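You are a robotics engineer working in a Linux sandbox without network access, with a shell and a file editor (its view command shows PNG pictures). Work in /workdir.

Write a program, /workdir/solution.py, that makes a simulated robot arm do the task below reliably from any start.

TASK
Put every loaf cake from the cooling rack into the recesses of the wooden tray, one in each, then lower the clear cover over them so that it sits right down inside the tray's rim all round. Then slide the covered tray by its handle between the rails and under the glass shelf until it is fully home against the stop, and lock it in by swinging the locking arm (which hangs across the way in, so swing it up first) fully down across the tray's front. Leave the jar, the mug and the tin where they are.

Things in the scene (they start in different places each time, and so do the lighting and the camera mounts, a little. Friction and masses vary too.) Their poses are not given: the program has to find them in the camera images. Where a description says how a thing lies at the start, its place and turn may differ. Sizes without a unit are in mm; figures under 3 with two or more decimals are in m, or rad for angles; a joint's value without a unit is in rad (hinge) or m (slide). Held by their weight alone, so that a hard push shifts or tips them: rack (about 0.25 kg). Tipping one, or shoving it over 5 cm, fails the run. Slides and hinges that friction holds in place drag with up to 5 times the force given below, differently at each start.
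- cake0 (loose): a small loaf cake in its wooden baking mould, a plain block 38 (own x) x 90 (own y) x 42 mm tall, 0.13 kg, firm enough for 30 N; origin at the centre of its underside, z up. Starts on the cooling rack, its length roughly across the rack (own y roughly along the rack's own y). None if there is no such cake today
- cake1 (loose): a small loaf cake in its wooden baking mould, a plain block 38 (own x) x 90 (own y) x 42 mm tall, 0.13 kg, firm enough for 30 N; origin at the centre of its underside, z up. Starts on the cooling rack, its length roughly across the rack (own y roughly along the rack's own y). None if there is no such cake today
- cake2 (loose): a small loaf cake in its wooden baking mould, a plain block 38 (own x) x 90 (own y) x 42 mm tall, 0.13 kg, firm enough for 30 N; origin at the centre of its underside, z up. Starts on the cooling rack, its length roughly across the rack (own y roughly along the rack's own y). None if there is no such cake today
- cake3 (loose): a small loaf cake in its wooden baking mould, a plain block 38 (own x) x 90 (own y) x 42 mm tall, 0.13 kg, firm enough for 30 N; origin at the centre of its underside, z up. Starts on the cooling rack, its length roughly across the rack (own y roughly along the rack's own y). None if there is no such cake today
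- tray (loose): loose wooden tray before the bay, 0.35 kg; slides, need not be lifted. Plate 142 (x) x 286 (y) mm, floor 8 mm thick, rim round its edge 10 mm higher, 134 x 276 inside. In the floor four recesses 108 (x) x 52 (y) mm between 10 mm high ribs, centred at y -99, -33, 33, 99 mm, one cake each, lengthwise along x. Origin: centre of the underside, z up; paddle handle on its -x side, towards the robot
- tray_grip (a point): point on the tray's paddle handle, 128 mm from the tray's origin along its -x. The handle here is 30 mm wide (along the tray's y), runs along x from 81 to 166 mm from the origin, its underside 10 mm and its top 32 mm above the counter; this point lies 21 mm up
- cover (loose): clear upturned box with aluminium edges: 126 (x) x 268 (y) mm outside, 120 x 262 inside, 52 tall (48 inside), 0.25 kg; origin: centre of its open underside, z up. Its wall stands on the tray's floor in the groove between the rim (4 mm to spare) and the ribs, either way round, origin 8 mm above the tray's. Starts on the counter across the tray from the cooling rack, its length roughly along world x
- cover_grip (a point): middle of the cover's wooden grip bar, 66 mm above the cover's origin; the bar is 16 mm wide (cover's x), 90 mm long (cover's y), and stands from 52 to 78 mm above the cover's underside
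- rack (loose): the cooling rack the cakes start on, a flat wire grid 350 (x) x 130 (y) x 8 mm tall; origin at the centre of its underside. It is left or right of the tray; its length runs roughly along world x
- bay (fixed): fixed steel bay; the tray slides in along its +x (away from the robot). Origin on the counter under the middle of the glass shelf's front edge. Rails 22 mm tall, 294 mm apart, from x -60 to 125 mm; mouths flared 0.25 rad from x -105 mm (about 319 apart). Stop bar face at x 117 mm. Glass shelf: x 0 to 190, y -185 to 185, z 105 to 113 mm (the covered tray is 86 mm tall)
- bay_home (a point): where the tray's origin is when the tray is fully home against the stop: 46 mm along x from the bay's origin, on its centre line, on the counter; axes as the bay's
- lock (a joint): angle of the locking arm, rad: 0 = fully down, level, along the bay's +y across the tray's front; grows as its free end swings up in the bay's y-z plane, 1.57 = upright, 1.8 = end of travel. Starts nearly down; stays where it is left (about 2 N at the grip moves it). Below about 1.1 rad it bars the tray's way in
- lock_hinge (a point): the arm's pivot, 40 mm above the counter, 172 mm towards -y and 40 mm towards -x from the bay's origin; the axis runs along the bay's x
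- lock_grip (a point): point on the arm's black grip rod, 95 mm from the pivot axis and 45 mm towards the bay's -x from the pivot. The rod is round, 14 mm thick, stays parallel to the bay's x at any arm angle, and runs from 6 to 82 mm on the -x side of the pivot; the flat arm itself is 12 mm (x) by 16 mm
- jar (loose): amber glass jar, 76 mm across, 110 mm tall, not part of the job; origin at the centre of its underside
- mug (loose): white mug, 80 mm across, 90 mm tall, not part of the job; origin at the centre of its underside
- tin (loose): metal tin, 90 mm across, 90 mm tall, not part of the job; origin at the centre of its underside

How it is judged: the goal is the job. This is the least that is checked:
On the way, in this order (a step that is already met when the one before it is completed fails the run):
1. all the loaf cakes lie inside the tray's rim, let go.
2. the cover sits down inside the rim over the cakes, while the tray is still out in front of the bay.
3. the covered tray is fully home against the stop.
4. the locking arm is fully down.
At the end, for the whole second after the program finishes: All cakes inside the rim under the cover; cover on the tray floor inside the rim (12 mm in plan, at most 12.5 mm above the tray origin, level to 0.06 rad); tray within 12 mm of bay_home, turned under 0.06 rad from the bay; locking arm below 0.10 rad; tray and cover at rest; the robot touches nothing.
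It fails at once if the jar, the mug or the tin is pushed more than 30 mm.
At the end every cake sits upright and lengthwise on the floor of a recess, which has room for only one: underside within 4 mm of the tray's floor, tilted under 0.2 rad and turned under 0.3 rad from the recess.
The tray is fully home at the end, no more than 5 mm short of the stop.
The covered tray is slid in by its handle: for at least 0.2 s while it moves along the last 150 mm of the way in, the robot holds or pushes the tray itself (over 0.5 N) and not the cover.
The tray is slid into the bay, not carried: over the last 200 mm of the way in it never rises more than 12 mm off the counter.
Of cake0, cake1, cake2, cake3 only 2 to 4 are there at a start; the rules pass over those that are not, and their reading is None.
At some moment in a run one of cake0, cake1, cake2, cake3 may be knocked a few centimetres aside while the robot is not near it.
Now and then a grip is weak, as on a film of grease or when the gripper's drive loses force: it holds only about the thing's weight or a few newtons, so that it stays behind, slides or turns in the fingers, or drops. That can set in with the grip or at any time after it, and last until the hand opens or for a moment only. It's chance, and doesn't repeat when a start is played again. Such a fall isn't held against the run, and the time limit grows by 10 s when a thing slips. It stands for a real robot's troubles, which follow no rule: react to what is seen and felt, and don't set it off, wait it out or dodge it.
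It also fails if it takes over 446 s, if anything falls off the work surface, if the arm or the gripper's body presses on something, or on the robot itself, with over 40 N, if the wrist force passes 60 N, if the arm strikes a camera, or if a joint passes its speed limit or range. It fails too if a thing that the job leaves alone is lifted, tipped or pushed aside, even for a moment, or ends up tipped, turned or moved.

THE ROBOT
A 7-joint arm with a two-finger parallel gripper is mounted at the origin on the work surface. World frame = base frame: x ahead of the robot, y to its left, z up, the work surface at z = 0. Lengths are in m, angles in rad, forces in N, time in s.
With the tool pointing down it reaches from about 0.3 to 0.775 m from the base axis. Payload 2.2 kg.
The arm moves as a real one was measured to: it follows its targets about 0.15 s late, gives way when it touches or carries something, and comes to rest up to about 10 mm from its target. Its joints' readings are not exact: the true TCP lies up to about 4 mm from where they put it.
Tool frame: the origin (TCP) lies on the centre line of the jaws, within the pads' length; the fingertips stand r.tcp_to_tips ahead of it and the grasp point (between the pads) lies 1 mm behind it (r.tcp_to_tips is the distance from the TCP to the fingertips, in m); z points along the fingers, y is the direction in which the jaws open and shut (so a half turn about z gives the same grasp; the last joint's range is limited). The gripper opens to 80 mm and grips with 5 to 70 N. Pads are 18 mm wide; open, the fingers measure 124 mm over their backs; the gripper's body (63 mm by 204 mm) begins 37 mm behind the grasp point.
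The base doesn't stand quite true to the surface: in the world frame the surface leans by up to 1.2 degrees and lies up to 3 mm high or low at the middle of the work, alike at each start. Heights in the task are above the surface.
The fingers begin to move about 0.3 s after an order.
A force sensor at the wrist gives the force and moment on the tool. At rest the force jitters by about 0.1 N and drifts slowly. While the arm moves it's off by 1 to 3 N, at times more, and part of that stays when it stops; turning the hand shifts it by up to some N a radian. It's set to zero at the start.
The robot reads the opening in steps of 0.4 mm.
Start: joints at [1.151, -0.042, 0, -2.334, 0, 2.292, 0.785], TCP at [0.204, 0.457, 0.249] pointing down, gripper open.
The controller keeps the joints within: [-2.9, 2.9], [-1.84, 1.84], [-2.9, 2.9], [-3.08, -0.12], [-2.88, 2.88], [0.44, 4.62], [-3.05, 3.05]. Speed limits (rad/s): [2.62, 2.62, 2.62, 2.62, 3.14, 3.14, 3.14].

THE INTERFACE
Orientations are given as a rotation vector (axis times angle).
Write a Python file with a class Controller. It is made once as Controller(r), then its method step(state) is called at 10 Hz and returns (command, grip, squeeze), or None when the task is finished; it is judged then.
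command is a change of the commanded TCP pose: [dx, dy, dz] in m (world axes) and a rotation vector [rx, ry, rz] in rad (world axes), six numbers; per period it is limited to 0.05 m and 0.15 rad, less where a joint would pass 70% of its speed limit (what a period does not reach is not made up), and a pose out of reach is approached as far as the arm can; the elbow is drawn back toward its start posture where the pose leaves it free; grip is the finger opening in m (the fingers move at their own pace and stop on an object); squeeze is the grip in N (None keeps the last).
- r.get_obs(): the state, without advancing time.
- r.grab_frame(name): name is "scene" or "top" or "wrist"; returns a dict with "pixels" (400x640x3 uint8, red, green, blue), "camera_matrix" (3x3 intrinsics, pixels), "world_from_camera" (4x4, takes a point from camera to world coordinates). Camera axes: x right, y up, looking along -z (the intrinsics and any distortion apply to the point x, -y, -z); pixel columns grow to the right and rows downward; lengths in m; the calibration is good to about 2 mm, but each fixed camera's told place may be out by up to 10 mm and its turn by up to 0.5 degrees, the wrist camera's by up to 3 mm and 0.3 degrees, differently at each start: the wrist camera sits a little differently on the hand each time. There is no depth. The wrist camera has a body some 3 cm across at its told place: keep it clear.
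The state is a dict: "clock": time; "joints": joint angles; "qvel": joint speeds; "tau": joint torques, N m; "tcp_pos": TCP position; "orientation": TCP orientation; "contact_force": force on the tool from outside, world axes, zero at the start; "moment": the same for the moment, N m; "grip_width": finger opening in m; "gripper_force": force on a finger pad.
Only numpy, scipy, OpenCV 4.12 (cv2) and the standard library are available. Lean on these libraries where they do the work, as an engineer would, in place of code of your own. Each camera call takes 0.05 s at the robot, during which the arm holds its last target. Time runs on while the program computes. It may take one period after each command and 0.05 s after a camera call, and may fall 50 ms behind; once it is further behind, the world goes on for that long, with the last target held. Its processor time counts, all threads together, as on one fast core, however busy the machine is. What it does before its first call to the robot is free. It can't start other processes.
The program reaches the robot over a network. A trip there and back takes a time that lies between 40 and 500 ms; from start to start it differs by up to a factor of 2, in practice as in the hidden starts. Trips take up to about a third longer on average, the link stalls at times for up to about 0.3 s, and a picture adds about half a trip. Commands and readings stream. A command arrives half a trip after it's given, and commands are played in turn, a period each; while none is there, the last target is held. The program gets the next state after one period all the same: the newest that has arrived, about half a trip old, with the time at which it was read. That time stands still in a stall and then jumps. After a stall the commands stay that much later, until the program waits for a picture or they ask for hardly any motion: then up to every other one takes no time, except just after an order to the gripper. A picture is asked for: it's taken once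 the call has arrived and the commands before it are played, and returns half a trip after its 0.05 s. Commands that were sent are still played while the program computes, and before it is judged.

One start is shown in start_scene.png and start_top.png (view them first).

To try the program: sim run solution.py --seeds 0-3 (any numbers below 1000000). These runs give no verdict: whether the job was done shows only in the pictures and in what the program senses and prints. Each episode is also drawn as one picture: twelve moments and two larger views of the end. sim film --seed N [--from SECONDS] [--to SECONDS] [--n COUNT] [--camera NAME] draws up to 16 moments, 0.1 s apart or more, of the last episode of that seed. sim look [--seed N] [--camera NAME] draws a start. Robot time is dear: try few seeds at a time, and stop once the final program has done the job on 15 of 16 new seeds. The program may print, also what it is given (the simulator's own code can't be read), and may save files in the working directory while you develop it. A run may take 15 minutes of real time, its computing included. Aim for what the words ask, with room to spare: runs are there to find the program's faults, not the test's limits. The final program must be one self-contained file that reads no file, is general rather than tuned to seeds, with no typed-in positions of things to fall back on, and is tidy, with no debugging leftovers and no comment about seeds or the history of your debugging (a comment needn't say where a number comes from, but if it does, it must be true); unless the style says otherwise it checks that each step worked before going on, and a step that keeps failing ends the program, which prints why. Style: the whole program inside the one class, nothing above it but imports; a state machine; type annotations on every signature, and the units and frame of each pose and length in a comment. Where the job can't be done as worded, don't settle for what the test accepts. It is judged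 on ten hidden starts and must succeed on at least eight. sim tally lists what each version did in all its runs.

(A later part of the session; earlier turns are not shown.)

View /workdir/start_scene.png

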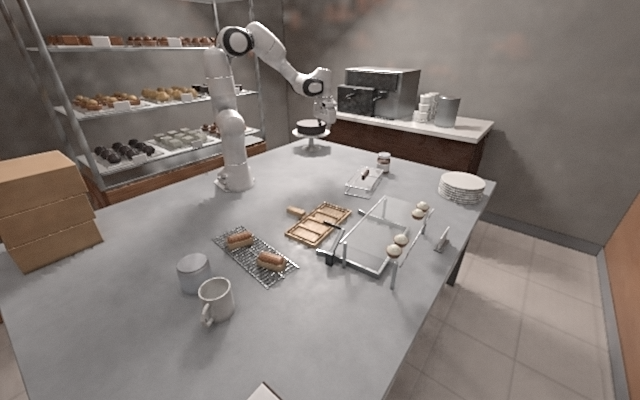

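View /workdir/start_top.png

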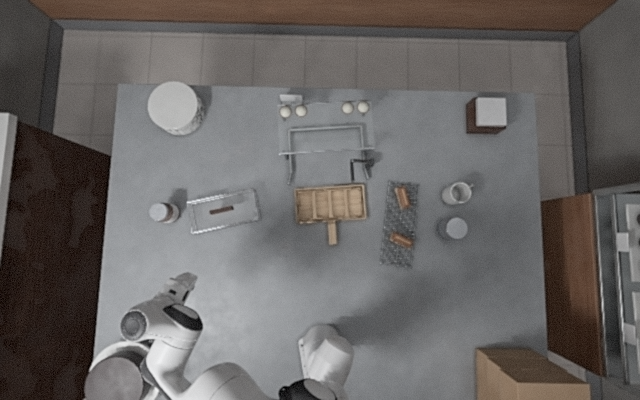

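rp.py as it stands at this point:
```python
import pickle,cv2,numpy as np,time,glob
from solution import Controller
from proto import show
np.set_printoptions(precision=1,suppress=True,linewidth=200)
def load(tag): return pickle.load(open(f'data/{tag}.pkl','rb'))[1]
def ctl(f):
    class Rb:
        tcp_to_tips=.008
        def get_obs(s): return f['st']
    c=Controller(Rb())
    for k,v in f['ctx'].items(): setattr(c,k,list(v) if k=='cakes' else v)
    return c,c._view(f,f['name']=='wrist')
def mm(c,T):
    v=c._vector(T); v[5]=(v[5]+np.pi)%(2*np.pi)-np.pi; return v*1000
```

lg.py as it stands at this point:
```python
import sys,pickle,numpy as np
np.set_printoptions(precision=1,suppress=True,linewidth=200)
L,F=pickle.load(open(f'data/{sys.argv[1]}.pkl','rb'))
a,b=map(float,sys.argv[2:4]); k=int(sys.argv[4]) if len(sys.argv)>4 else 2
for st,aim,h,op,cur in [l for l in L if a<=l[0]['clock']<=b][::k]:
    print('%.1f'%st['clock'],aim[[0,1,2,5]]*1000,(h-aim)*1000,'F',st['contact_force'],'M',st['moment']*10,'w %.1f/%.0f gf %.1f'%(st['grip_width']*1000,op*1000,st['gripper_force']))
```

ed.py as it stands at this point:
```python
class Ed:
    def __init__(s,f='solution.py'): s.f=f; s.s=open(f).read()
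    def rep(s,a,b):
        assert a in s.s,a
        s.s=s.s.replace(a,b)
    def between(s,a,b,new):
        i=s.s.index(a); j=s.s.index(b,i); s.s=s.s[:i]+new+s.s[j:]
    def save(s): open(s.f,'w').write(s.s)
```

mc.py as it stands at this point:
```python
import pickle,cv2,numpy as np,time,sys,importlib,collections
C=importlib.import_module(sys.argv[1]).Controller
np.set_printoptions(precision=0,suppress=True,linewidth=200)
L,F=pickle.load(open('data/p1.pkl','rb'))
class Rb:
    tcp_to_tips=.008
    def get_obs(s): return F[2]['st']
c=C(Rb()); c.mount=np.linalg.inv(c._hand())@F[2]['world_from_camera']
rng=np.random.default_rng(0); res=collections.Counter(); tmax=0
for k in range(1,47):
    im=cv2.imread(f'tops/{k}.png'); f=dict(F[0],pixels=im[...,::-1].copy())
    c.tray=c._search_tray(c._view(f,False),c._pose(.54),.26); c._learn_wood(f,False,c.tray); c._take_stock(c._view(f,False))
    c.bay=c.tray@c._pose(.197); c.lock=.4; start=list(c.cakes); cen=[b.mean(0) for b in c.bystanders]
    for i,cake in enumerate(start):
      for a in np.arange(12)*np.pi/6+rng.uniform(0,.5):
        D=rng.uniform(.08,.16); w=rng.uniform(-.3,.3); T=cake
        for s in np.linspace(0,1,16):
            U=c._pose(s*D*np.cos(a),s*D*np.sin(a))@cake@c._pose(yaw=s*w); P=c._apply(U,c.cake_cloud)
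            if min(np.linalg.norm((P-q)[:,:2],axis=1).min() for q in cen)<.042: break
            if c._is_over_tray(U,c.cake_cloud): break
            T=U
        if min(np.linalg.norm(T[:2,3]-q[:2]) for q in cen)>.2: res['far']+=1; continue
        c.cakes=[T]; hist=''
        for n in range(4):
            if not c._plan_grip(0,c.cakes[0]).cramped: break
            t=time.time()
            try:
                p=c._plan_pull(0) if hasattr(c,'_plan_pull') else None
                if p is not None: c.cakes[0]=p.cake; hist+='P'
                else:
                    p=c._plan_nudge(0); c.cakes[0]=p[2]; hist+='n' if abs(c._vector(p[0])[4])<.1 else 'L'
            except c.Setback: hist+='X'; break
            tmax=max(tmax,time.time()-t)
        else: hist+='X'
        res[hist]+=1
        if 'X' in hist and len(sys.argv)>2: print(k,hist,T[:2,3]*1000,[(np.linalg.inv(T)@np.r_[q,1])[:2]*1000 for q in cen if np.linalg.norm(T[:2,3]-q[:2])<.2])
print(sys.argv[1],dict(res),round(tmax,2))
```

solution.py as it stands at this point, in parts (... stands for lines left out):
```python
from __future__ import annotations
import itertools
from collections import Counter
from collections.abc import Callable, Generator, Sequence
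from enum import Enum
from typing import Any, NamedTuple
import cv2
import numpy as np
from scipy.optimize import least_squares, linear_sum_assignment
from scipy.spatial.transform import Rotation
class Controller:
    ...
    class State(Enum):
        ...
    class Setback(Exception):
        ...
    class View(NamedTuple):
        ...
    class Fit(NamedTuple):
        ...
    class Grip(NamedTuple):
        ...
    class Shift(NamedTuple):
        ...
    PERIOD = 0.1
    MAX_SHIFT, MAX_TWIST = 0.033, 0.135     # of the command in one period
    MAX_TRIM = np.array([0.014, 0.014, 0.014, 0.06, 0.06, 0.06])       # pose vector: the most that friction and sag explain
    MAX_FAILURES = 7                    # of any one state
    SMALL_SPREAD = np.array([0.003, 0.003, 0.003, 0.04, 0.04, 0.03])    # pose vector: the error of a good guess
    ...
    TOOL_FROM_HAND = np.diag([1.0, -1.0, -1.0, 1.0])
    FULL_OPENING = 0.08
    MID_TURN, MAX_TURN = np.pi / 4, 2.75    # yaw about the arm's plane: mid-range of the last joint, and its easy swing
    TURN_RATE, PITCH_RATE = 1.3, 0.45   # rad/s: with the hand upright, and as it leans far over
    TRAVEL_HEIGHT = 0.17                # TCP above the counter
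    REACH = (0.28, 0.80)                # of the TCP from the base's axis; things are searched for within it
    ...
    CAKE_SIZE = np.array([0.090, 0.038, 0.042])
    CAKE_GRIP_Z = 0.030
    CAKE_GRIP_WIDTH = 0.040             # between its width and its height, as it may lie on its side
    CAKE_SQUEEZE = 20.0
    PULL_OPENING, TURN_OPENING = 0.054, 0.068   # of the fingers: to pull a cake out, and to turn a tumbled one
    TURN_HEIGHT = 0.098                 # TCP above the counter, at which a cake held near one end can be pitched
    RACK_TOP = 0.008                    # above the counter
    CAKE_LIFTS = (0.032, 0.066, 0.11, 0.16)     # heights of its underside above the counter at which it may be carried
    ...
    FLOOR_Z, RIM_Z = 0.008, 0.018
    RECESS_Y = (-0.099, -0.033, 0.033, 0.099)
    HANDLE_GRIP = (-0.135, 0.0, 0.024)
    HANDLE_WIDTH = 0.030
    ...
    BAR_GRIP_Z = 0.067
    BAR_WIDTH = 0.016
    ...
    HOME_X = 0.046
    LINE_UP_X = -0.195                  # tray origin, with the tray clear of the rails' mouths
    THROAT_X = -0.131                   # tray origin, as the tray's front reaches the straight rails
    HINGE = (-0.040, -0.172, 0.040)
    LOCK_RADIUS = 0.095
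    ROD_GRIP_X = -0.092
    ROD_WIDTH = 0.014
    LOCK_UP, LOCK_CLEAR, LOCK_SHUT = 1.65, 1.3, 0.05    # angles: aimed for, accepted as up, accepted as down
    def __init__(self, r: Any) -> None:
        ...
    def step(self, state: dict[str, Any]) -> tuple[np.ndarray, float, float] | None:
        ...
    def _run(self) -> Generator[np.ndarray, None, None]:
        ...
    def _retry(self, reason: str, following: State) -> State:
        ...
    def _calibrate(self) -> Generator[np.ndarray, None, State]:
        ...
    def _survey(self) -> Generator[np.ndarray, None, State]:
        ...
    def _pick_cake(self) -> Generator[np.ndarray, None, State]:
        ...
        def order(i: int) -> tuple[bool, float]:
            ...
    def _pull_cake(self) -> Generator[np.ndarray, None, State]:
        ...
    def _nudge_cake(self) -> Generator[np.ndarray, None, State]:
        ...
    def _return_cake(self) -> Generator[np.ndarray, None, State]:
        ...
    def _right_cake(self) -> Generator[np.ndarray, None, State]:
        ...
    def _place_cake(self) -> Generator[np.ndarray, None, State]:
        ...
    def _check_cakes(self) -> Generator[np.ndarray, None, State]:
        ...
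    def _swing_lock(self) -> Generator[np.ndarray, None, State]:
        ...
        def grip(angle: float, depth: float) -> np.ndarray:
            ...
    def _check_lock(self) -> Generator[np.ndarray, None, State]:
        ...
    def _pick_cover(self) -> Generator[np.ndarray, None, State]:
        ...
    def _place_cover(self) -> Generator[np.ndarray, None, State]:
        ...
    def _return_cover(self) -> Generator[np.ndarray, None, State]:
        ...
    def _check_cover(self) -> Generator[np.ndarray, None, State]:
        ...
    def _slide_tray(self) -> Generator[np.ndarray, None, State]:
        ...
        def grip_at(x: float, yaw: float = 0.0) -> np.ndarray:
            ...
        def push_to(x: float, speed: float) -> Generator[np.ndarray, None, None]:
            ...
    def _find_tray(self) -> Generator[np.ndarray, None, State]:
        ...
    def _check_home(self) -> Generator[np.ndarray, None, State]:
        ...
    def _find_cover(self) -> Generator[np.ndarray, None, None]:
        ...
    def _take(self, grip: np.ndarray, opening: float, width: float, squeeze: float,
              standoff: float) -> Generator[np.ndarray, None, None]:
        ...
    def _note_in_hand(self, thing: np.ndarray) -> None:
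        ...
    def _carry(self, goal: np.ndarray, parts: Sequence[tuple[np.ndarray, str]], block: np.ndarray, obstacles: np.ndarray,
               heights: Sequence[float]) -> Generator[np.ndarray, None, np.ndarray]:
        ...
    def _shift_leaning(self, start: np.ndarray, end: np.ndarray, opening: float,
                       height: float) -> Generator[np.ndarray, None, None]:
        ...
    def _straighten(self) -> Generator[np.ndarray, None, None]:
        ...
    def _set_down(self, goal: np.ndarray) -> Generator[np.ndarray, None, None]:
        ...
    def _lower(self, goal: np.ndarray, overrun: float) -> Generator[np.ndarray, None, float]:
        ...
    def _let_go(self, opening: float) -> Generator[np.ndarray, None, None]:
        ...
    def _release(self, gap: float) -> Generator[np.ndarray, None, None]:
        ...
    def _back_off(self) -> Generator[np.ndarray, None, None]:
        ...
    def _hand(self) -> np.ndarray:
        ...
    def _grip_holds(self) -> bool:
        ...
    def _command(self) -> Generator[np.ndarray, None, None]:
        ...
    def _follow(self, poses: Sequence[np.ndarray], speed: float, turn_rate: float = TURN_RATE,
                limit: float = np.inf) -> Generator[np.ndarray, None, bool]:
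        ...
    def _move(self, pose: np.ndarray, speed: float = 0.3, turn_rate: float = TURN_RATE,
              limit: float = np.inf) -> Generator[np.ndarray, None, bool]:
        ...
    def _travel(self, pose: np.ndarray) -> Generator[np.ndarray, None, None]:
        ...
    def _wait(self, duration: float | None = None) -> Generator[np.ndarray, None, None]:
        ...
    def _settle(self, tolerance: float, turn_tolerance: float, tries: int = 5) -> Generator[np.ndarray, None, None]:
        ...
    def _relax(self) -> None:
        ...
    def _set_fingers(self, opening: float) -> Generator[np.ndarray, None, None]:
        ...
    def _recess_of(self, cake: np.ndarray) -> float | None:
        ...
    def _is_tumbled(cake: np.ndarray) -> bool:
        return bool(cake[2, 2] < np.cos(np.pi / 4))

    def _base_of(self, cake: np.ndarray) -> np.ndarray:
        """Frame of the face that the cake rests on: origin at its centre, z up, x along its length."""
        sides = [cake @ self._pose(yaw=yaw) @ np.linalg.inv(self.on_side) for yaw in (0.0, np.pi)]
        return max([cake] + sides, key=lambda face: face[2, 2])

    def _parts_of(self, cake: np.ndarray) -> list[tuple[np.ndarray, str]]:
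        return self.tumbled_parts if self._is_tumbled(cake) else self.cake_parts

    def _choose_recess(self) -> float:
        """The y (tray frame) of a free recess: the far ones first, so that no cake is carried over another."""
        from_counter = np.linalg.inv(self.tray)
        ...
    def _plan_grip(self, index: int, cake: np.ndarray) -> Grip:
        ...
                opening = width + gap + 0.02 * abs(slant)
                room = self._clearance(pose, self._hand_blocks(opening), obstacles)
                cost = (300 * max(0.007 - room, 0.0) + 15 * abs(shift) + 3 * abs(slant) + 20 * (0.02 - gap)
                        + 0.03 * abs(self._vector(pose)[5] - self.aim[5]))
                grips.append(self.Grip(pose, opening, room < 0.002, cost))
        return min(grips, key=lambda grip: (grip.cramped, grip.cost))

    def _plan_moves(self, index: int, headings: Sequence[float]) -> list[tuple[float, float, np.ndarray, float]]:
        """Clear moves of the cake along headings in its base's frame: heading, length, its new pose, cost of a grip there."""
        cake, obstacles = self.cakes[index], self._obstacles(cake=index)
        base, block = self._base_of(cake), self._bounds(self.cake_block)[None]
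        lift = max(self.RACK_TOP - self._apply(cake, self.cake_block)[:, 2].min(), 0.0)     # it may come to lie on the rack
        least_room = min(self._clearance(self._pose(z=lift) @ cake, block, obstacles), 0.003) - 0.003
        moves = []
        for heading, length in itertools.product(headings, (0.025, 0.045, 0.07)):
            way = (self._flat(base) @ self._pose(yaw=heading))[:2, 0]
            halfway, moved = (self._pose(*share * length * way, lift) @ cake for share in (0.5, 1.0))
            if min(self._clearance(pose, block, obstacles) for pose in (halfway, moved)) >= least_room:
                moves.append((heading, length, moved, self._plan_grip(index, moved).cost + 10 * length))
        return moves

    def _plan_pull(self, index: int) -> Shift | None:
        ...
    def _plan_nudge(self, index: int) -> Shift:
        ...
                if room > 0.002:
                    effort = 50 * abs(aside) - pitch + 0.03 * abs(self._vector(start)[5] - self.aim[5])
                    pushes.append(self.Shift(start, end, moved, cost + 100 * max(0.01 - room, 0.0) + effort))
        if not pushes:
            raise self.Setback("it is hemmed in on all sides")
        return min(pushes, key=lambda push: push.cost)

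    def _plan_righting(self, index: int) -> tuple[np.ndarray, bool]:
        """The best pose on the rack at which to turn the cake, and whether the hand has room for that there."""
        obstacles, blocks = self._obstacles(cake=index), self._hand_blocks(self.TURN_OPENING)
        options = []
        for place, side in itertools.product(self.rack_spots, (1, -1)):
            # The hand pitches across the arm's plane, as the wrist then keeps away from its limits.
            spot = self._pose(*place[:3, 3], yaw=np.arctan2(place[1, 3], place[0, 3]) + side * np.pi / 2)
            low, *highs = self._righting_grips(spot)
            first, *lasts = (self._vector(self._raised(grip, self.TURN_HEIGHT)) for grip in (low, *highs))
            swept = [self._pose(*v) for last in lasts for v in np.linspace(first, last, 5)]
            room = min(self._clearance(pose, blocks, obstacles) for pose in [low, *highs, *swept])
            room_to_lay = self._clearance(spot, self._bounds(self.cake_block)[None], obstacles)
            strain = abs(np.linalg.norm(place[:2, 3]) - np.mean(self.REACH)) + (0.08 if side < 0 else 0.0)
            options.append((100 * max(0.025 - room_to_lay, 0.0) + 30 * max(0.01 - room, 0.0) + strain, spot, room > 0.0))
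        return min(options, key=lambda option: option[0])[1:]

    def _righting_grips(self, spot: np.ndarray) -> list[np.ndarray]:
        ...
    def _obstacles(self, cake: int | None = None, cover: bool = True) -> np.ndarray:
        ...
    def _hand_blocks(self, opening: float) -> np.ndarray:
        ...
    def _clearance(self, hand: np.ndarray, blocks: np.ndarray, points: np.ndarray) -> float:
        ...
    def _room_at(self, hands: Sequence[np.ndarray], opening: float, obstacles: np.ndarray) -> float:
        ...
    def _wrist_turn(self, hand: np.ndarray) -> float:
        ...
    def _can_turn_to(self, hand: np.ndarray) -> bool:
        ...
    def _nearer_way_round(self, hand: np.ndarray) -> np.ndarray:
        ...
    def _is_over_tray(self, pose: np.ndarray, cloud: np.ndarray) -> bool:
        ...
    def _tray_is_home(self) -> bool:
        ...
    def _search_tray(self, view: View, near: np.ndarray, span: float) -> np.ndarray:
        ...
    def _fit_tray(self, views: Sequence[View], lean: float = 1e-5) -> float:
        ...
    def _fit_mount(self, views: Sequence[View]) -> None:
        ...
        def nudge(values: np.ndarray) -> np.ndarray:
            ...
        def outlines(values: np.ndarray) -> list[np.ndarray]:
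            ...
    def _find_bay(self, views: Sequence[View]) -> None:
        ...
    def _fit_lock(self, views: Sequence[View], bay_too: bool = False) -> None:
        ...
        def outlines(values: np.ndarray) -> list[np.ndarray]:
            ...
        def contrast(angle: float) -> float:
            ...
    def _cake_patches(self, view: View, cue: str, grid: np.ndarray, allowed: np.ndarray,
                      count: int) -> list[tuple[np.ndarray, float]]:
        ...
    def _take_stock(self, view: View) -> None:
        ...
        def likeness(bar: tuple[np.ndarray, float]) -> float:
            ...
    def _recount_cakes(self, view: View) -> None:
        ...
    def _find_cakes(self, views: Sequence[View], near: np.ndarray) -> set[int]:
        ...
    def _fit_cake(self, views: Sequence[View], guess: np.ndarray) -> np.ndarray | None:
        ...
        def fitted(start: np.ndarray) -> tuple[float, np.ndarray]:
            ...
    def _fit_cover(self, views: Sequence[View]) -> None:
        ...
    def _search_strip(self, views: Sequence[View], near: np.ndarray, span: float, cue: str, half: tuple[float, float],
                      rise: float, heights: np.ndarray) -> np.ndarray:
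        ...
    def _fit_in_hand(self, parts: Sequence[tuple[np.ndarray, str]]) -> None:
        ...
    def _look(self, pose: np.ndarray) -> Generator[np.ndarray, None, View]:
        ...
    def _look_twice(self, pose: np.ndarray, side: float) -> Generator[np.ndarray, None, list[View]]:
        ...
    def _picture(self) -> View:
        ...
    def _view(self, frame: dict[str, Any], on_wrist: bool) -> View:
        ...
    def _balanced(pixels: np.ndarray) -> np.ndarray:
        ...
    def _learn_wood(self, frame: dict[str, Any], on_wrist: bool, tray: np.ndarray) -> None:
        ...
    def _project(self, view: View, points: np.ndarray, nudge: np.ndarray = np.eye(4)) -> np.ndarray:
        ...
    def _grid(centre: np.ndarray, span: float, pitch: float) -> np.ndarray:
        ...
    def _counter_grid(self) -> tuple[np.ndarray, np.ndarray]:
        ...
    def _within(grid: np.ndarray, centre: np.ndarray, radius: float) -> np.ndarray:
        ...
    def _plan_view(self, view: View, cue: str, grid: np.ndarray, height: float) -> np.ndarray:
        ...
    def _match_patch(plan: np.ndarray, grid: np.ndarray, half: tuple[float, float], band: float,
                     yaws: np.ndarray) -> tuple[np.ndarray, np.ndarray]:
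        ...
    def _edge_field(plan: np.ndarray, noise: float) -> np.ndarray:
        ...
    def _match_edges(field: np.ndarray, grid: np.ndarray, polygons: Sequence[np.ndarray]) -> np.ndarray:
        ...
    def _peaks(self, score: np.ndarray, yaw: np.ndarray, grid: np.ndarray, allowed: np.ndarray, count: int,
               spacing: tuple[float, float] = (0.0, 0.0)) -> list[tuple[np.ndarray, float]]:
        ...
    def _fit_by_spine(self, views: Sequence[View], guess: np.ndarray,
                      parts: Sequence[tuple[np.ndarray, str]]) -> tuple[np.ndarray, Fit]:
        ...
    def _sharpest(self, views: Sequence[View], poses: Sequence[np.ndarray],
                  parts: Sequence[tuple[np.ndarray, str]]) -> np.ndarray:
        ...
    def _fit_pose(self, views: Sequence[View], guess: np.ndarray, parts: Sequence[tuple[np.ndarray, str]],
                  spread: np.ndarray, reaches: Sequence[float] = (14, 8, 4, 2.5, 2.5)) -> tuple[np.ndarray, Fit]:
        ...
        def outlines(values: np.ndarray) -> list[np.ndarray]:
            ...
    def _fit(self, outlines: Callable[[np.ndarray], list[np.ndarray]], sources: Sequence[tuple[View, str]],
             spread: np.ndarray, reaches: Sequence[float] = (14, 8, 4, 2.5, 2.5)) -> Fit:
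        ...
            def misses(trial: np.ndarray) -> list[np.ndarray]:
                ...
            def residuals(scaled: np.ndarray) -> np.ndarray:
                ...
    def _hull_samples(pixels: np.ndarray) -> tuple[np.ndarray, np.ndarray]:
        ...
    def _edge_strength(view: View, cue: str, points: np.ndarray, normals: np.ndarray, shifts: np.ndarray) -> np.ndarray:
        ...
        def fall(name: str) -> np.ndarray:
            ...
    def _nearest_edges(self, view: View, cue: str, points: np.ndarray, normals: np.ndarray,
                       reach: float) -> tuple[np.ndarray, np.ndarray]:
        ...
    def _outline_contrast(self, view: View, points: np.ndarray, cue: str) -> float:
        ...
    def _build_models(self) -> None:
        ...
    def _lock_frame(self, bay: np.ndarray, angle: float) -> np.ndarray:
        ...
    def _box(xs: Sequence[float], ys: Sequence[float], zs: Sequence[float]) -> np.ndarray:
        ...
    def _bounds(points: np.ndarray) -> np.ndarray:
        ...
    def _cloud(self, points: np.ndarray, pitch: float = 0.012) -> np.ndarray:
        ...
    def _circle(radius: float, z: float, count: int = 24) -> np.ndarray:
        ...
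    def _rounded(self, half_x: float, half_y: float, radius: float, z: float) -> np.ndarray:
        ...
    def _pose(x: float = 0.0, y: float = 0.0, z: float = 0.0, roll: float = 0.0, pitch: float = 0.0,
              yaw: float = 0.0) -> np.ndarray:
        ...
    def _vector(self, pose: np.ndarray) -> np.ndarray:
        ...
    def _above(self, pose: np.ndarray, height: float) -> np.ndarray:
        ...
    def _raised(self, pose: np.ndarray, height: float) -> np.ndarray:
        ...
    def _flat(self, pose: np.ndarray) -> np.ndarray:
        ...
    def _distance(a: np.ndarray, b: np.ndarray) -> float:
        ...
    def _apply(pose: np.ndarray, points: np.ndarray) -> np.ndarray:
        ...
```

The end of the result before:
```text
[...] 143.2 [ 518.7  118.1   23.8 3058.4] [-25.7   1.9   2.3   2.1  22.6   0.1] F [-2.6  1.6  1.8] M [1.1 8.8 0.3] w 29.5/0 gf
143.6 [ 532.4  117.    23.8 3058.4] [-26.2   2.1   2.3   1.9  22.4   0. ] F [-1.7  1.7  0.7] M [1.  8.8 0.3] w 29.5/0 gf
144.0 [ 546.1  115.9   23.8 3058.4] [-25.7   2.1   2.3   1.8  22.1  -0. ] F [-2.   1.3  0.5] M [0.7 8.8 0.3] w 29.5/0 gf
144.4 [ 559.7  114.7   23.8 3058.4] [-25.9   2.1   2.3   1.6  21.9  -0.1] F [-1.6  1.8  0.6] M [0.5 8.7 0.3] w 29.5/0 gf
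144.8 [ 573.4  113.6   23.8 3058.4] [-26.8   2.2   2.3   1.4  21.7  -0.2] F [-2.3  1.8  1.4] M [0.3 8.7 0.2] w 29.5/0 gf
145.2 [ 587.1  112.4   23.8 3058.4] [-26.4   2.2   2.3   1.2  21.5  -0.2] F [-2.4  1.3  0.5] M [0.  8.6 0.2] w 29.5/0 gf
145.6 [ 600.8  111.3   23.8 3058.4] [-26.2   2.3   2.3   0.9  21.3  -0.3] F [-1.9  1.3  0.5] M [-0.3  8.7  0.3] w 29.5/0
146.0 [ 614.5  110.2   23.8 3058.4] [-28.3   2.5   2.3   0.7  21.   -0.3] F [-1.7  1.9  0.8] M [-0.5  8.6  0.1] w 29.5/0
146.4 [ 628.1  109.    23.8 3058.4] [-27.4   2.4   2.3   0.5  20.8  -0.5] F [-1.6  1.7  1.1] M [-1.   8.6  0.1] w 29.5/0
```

```bash
cd /workdir && python3 - <<'E'
from rp import *
R=[]
for tag,s in (('656718',43),('229235',111)):
    F=load(tag); a=F[0]['pixels'][...,::-1]; b=cv2.imread(f'pics/film_38_{s}.png')[675:,600:]
    R.append(np.hstack([cv2.resize(a[100:300,53:587],(900,337),interpolation=cv2.INTER_CUBIC),cv2.resize(b[112:337],(900,337),interpolation=cv2.INTER_CUBIC)]))
F=load('783384'); a=F[0]['pixels'][...,::-1]; b=cv2.imread(f'pics/film_38_109.png')[675:,600:]
R.append(np.hstack([cv2.resize(a[100:300,53:587],(900,337),interpolation=cv2.INTER_CUBIC),cv2.resize(b[112:337],(900,337),interpolation=cv2.INTER_CUBIC)]))
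cv2.imwrite('m.png',np.vstack(R))
E
sim tally | tail -3
```

View /workdir/m.png

```text
version 19, dev.py: 3 runs, on seeds 43,109,111; peak wrist force 24 N, highest fall 23 mm, largest shift of a thing to be left alone 64 mm
version 20, dev.py: 2 runs, on seeds 100,109; peak wrist force 19 N, highest fall 0 mm, largest shift of a thing to be left alone 0 mm
The program as it stands hasn't run.
```

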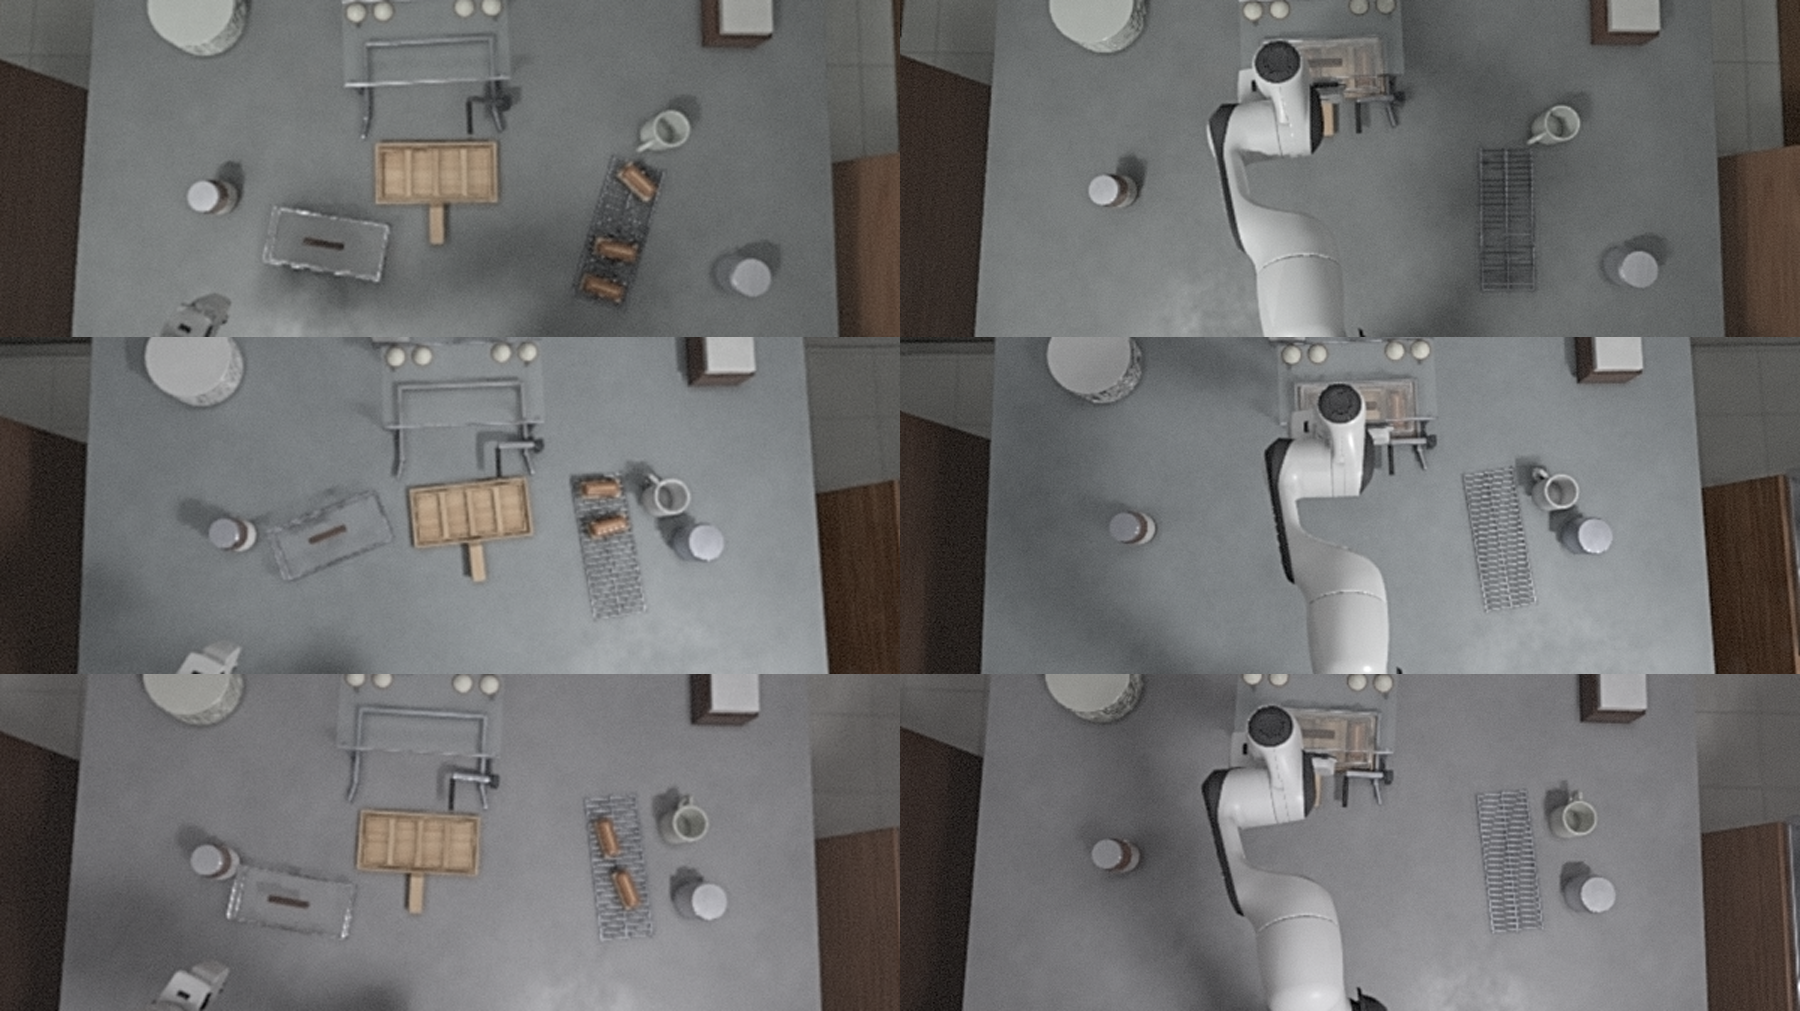

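```bash
cd /workdir && grep -v "fit#" data/656718.txt | cut -c1-190 | sed -n '/^8[0-9]\./,/^13[0-9]\./p'; sim film --seed 43 --from 85 --to 115 --n 16 --camera wrist; ls -t pics | head -1; python3 lg.py 656718 92 106 5 | cut -c1-140
```

```text
81.2 [ -28.1 -469.6    8.    -0.     0.   852.2] [ -0.9  99.6   8.4   5.3 -21.1 -10.8] [ -5.3  32.8   9.3   8.6   3.5 -24.8]
81.2 == _pick_cake
87.1 == _pull_cake
87.1 == _nudge_cake
94.0   settle 3.3s [-1.6  1.3  1.5 -0.3 -4.4 -0.7] trim [ 5.  -6.1 -1.2  0.9 21.8 11. ]
101.0 == _pick_cake
113.6   settle 1.8s [-1.4  0.8  0.9 -0.7 -0.7 -7.8] trim [ 5.3 -6.1 -1.7 22.2 -6.9 11.2]
115.4   settle 0.1s [-0.7  0.3  1.1  0.6 -2.6 -4. ] trim [ 5.3 -6.1 -1.7 22.2 -6.9 11.2]
116.8 == _place_cake
118.7   in hand [   -0.2    -0.3   -31.2     3.2   -22.5 -3136.6]
126.4   in hand [    0.2    -0.4   -32.3     9.9   -10.2 -3140.1]
133.7   settle 7.0s [ 0.   0.  -0.2 -0.1 -1.4  0.1] trim [-0.6 -0.8  5.4  0.8 25.5  9. ]
picture: /workdir/pics/part_10_43.png
part_10_43.png
92.0 [ 533.3 -495.2   94.  2641.4] [ -5.1   6.2   1.5  -0.8 -21.6 -11.2] F [-1.   0.2  0.2] M [-0.8 -0.8 -0.3] w 0.4/0 gf 0.0
92.5 [ 533.3 -495.2   94.  2641.4] [ -5.    6.1   1.3  -0.8 -21.7 -11. ] F [-1.1 -0.  -0.2] M [-0.9 -0.8 -0.3] w 0.4/0 gf 0.0
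93.0 [ 533.3 -495.2   94.  2641.4] [ -5.    6.1   1.2  -0.9 -21.8 -11. ] F [-0.9 -0.1  0.1] M [-1.  -0.8 -0.2] w 0.4/0 gf 0.0
93.5 [ 533.3 -495.2   94.  2641.4] [ -4.9   6.    1.2  -1.  -21.8 -11.1] F [-0.9  0.1 -0.1] M [-0.9 -0.7 -0.3] w 0.4/0 gf 0.0
94.0 [ 533.3 -495.2   90.3 2641.4] [-1.6  1.3  5.2 -0.3 -4.4 -0.7] F [-0.8 -0.2 -0. ] M [-0.7 -0.6 -0.3] w 0.4/0 gf 0.0
94.4 [ 533.3 -495.2   71.5 2641.4] [-1.2  1.1 24.  -1.4 -3.4 -0.2] F [-1.  -0.3 -0.2] M [-0.7 -0.5 -0.2] w 0.4/0 gf 0.0
95.0 [ 533.3 -495.2   52.8 2641.4] [-1.8  1.7 32.  -2.1 -5.2 -0.2] F [-1.3 -0.5 -0. ] M [-0.7 -0.5 -0.4] w 0.4/0 gf 0.0
95.5 [ 533.3 -495.2   34.  2641.4] [-1.9  1.9 32.8 -2.8 -5.6 -0.2] F [-0.6  0.3  0.3] M [-0.8 -0.5 -0.3] w 0.4/0 gf 0.0
96.0 [ 533.3 -495.2   34.  2641.4] [-2.   2.  14.  -3.5 -6.  -0.2] F [-0.9  0.2  0. ] M [-0.7 -0.4 -0.3] w 0.4/0 gf 0.0
96.5 [ 535.1 -491.8   34.  2641.4] [-3.2 -2.   0.9 -3.3 -4.8 -0.2] F [-0.9 -0.1 -0.1] M [-0.8 -0.5 -0.2] w 0.4/0 gf 0.0
97.0 [ 544.5 -474.7   34.  2641.4] [-11.9 -19.7   1.8  -3.   -2.6  -0.2] F [-0.9 -0.1 -0.3] M [-0.7 -0.5 -0.3] w 0.4/0 gf 0.0
97.5 [ 553.8 -457.6   34.  2641.4] [-11.2 -25.8   1.6  -5.6  -2.3  17.2] F [-0.9 -0.3  0.7] M [-1.5  0.2 -0.2] w 0.4/0 gf 0.4
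98.0 [ 563.2 -440.5   34.  2641.4] [ -9.8 -30.6   0.7  -6.6  -0.5  28.9] F [-1.7 -1.2  4.2] M [-1.3  1.4 -0.1] w 0.4/0 gf 1.3
98.5 [ 570.7 -426.8   34.  2641.4] [ -6.4 -28.9   0.1  -5.9   1.3  29.4] F [-2.6 -1.3  4.1] M [-1.6  1.7 -0.1] w 0.4/0 gf 1.6
99.0 [ 570.7 -426.8   34.  2641.4] [  2.8 -12.   -0.9  -5.7   0.8  29.2] F [-2.  -1.   3.8] M [-1.7  1.5 -0.1] w 0.4/0 gf 1.3
99.5 [ 569.5 -429.    46.9 2641.4] [  6.9  -3.2 -15.1  -4.5   1.4  27.8] F [-1.  -0.2  1.5] M [-1.4 -0.7 -0.3] w 0.4/0 gf 0.6
100.0 [ 565.5 -436.3   89.8 2641.4] [ 10.9   4.2 -58.   -4.9   1.5  27.2] F [-0.7 -0.6  1.5] M [-1.2 -0.6 -0.2] w 0.4/0 gf 0.6
100.5 [ 565.1 -437.1  132.  2641.4] [ 13.9  -4.7 -68.4   8.6  33.   21.3] F [-1.1  0.2  0.1] M [-0.5 -0.2 -0.2] w 0.4/0 gf 0.0
101.0 [ 565.1 -436.6  170.  2620.2] [ 10.6  -8.5 -73.   14.3  31.9  37.3] F [-1.2 -0.6 -0.3] M [-0.2  0.  -0.2] w 0.4/80 gf 0.0
101.5 [ 566.1 -427.2  170.8 2195.7] [ 10.1 -18.2 -15.5  16.   33.6 461.4] F [-1.   0.5 -0.5] M [-0.2 -0.1 -0.2] w 0.4/80 gf 0.0
102.0 [ 567.5 -413.2  171.8 1558.8] [  6.1 -28.3  -7.2   1.4  24.6 969.3] F [-1.3  0.6 -0.6] M [-0.6 -0.1 -0.4] w 15.5/80 gf 0.0
102.5 [ 568.9 -399.2  172.9  922. ] [   6.9  -29.1   -7.3   -1.    18.6 1119.5] F [-0.6  0.1 -0.6] M [-0.3 -0.1 -0.2] w 65.4/80 gf 0.0
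103.0 [ 570.4 -385.2  174.   285.2] [   5.7  -29.2   -6.8   -1.4   16.1 1141.3] F [-1.   1.   1.4] M [-0.2  0.  -0.2] w 80.1/80 gf 0.0
103.5 [ 571.8 -371.2  175.1 -351.6] [   4.7  -29.5   -6.6   -3.7   14.2 1172.4] F [-0.4  0.1 -0.9] M [ 0.1 -0.  -0.4] w 80.1/80 gf 0.0
104.0 [ 573.2 -357.2  176.2 -988.4] [   3.7  -30.6   -6.6   -4.8   12.7 1255. ] F [-0.7 -1.4 -1.2] M [ 0.1 -0.3  0.1] w 80.1/80 gf 0.0
104.5 [  574.7  -343.2   177.2 -1625.2] [   2.3  -29.6   -6.3   -7.5   13.8 1255.6] F [ 0.1 -0.9 -0.6] M [ 0.3 -0.5  0.2] w 80.1/80 gf 0.0
105.0 [  575.6  -333.9   178.  -2049.7] [   1.4  -24.    -5.8  -15.    14.  1053.3] F [ 1.  -1.4 -0.6] M [ 0.1 -0.8  0.2] w 80.1/80 gf 0.0
105.5 [  575.7  -333.4   178.  -2071. ] [  1.6  -9.8  -4.5 -25.3   7.1 458.7] F [-2.3 -1.2 -1.3] M [-0.1 -1.1  0. ] w 80.1/80 gf 0.0
```

View /workdir/pics/part_10_43.png

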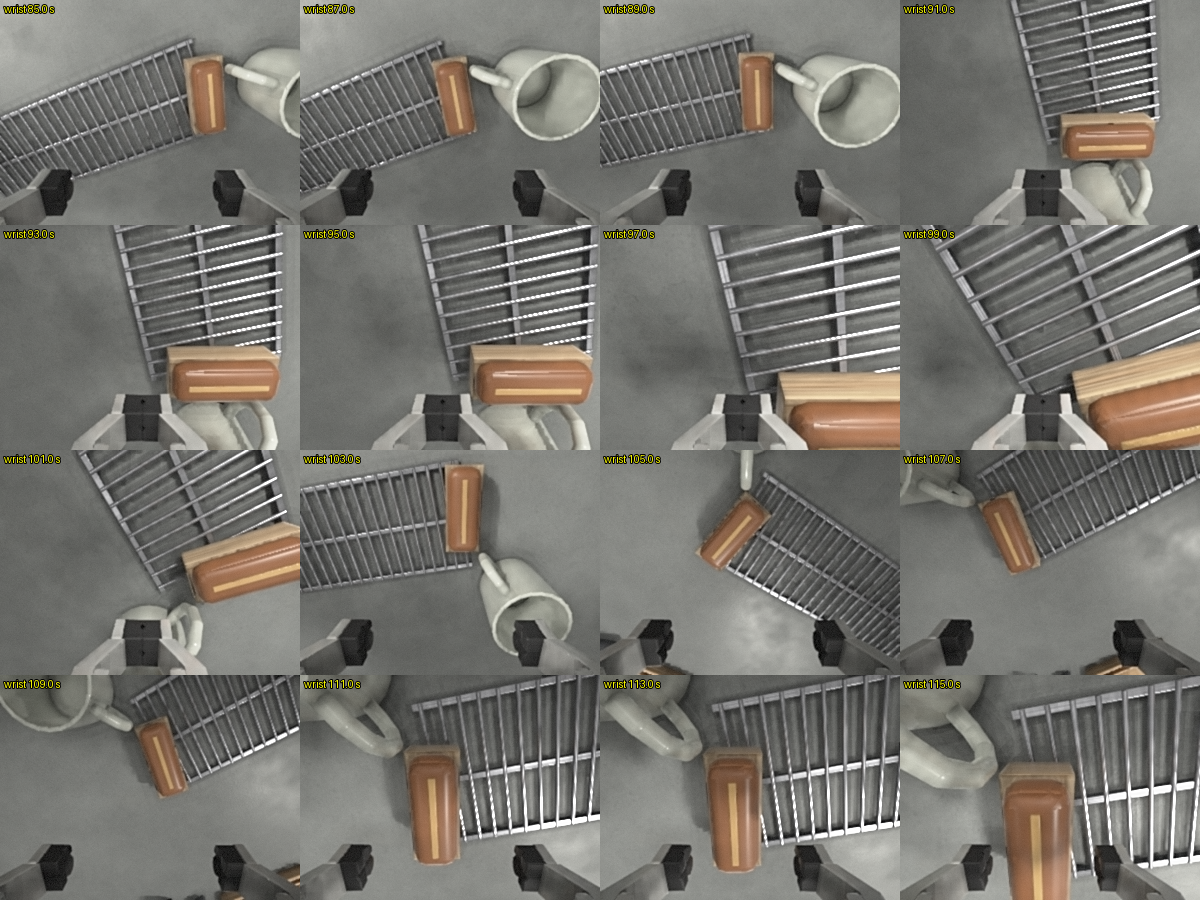

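```bash
cd /workdir && cat > e11.py <<'E'
from ed import Ed
e=Ed()
e.between('    def _plan_moves(self','    def _plan_righting(','''    def _plan_moves(self, index: int, lengths: Sequence[float]) -> list[tuple[float, float, np.ndarray, float]]:
        """Clear moves along and across the cake: heading (its base's frame), length, its new pose, cost of a grip there."""
        cake, obstacles = self.cakes[index], self._obstacles(cake=index)
        base, block = self._base_of(cake), self._bounds(self.cake_block)[None]
        lift = max(self.RACK_TOP - self._lowest(cake), 0.0)     # it may come to lie on the rack
        least_room = min(self._clearance(self._pose(z=lift) @ cake, block, obstacles), 0.003) - 0.003
        moves = []
        for heading, length in itertools.product(np.arange(4) * np.pi / 2, lengths):
            way = (self._flat(base) @ self._pose(yaw=heading))[:2, 0]
            halfway, moved = (self._pose(*share * length * way, lift) @ cake for share in (0.5, 1.0))
            if min(self._clearance(pose, block, obstacles) for pose in (halfway, moved)) >= least_room:
                moves.append((heading, length, moved, self._plan_grip(index, moved).cost + 10 * length))
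        return moves

    def _plan_pull(self, index: int) -> Shift | None:
        """The short lift by one end that best frees the cake, if the hand has room for any."""
        cake, obstacles = self.cakes[index], self._obstacles(cake=index)
        obstacles = obstacles[np.linalg.norm(obstacles - cake[:3, 3], axis=1) < 0.35]
        moves = self._plan_moves(index, (0.035, 0.07))
        leans = ((0.4, np.pi), (0.7, np.pi), (0.9, np.pi), (0.5, 0.0))      # and yaws: at pi the camera is uppermost
        pulls = []
        for side, slant, (lean, yaw) in itertools.product((0.0, np.pi), (0.0, -0.25, 0.25), leans):
            place = self._base_of(cake) @ self._pose(yaw=side) @ self._pose(0.034, 0.0, 0.030, roll=slant)
            start = place @ self._pose(pitch=lean) @ self._pose(yaw=yaw)
            if self._room_at([start], self.PULL_OPENING, obstacles) < 0.002:
                continue
            for _, _, moved, cost in moves:
                end = moved @ np.linalg.inv(cake) @ start
                room = self._room_at([start, end], self.PULL_OPENING, obstacles)
                if room > 0.002:
                    pulls.append(self.Shift(start, end, moved, cost + 100 * max(0.012 - room, 0.0) + lean + 3 * abs(slant)))
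        return min(pulls, key=lambda pull: pull.cost, default=None)

    def _plan_nudge(self, index: int) -> Shift:
        """The push that best frees the cake. It is short, and rises so as not to bear down and drag the rack along."""
        def from_rack(pose: np.ndarray) -> float:
            return min(self._distance(pose, spot) for spot in self.rack_spots)

        cake, obstacles = self.cakes[index], self._obstacles(cake=index)
        base = self._above(self._base_of(cake), max(self._base_of(cake)[2, 3], self.RACK_TOP))
        # Yaw from the push, pitch, and half the shut fingers' size along the push; the hand never leans over the cake.
        stances = [(0.0, pitch, 0.012) for pitch in (0.0, -0.7)] + [(np.pi, 0.0, 0.010)]
        stances += itertools.product((np.pi / 2, -np.pi / 2), (0.0, -0.7), (0.015,))
        pushes = []
        for heading, length, moved, cost in self._plan_moves(index, (0.02, 0.03)):
            if self._lowest(cake) < self.RACK_TOP / 2 and from_rack(moved) < from_rack(cake) - length / 2:
                continue    # it would run into the rack's edge
            way = base @ self._pose(yaw=heading)    # x along the push
            face = np.abs(self._pose(yaw=heading)[:3, 0]) @ self.CAKE_SIZE / 2
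            for (yaw, pitch, fingers), aside in itertools.product(stances, (0.0, -0.01, 0.01)):
                start, end = (way @ self._pose(x - face - fingers, aside, z, 0.0, pitch, yaw)
                              for x, z in ((-0.008, 0.022), (length, 0.033)))
                room = self._room_at([start, end], 0.0, obstacles)
                if room > 0.002:
                    effort = 50 * abs(aside) - pitch + 0.03 * abs(self._vector(start)[5] - self.aim[5])
                    pushes.append(self.Shift(start, end, moved, cost + 100 * max(0.01 - room, 0.0) + effort))
        if not pushes:
            raise self.Setback("it is hemmed in on all sides")
        return min(pushes, key=lambda push: push.cost)

''')
e.rep('''    def _parts_of(''','''    def _lowest(self, cake: np.ndarray) -> float:
        """Height of the cake's lowest corner."""
        return float(self._apply(cake, self.cake_block)[:, 2].min())

    def _parts_of(''')
e.save()
E
python3 e11.py; sed -i 's/c.cakes\[0\]=p\[2\]/c.cakes[0]=p.cake/' mc.py; OMP_NUM_THREADS=1 python3 mc.py solution v &
cat > t18.py <<'E'
import pickle,cv2,numpy as np
from solution import Controller
L,F=pickle.load(open('data/p1.pkl','rb'))
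class Rb:
    tcp_to_tips=.008
    def get_obs(s): return F[2]['st']
c=Controller(Rb()); c.mount=np.linalg.inv(c._hand())@F[2]['world_from_camera']
ims=[]
for k in range(1,47):
    im=cv2.imread(f'tops/{k}.png'); f=dict(F[0],pixels=im[...,::-1].copy())
    c.tray=c._search_tray(c._view(f,False),c._pose(.54),.26); c._learn_wood(f,False,c.tray); v=c._view(f,False); c._take_stock(v)
    cen=[b[:48].mean(0) for b in c.bystanders if b[:,2].max()<.1]; q=max([q for q in cen if q[0]>.5] or cen,key=lambda q:-abs(q[0]-.62))
    z=4; big=cv2.resize(im,None,fx=z,fy=z,interpolation=cv2.INTER_CUBIC); out=[]
    for q in cen:
        an=np.arange(0,2*np.pi,.05)
        def sc(h):
            along=np.stack([np.cos(an),np.sin(an)],1)[:,None]; side=along[...,::-1]*(-1,1); r=np.linspace(.05,.066,6)[None,:,None]
            S=[c._plan_view(v,'grey',q[:2]+along*r+side*o,h) for o in (0,-.011,.011)]
            return np.nan_to_num(np.minimum(S[0]-S[1],S[0]-S[2]).mean(1))
        s=sc(.072); a=an[s.argmax()]; out.append((s.max(),q,a))
    s,q,a=max(out,key=lambda o:o[0])
    P=c._project(v,np.array([[*(q[:2]+r*np.array([np.cos(a),np.sin(a)])),.072] for r in (0,.075,.09)]))*z+1.5
    cv2.line(big,tuple(P[1].astype(int)),tuple(P[2].astype(int)),(0,255,0),2)
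    m=P[0].astype(int); t=cv2.copyMakeBorder(big,200,200,200,200,0)[m[1]+90:m[1]+310,m[0]+90:m[0]+310].copy()
    ims.append(cv2.putText(t,'%d: '%k+' '.join('%d'%o[0] for o in sorted(out,key=lambda o:-o[0])),(4,16),0,.5,(0,255,255),1))
ims+=ims[:2]
cv2.imwrite('m2.png',np.vstack([np.hstack(ims[i:i+8]) for i in range(0,48,8)]))
E
python3 t18.py; wait
```

View /workdir/m2.png

```text
8 LX [ 524. -484.] [array([-59., 142.]), array([  3., -68.])]
25 nnnnX [ 558. -439.] [array([-99.,  99.]), array([  6., -93.]), array([-72., 173.])]
34 X [ 608. -487.] [array([-12.,  62.])]
solution {'far': 1178, '': 502, 'P': 30, 'LX': 1, 'nnnnX': 1, 'L': 1, 'X': 1, 'LP': 2} 0.52
```

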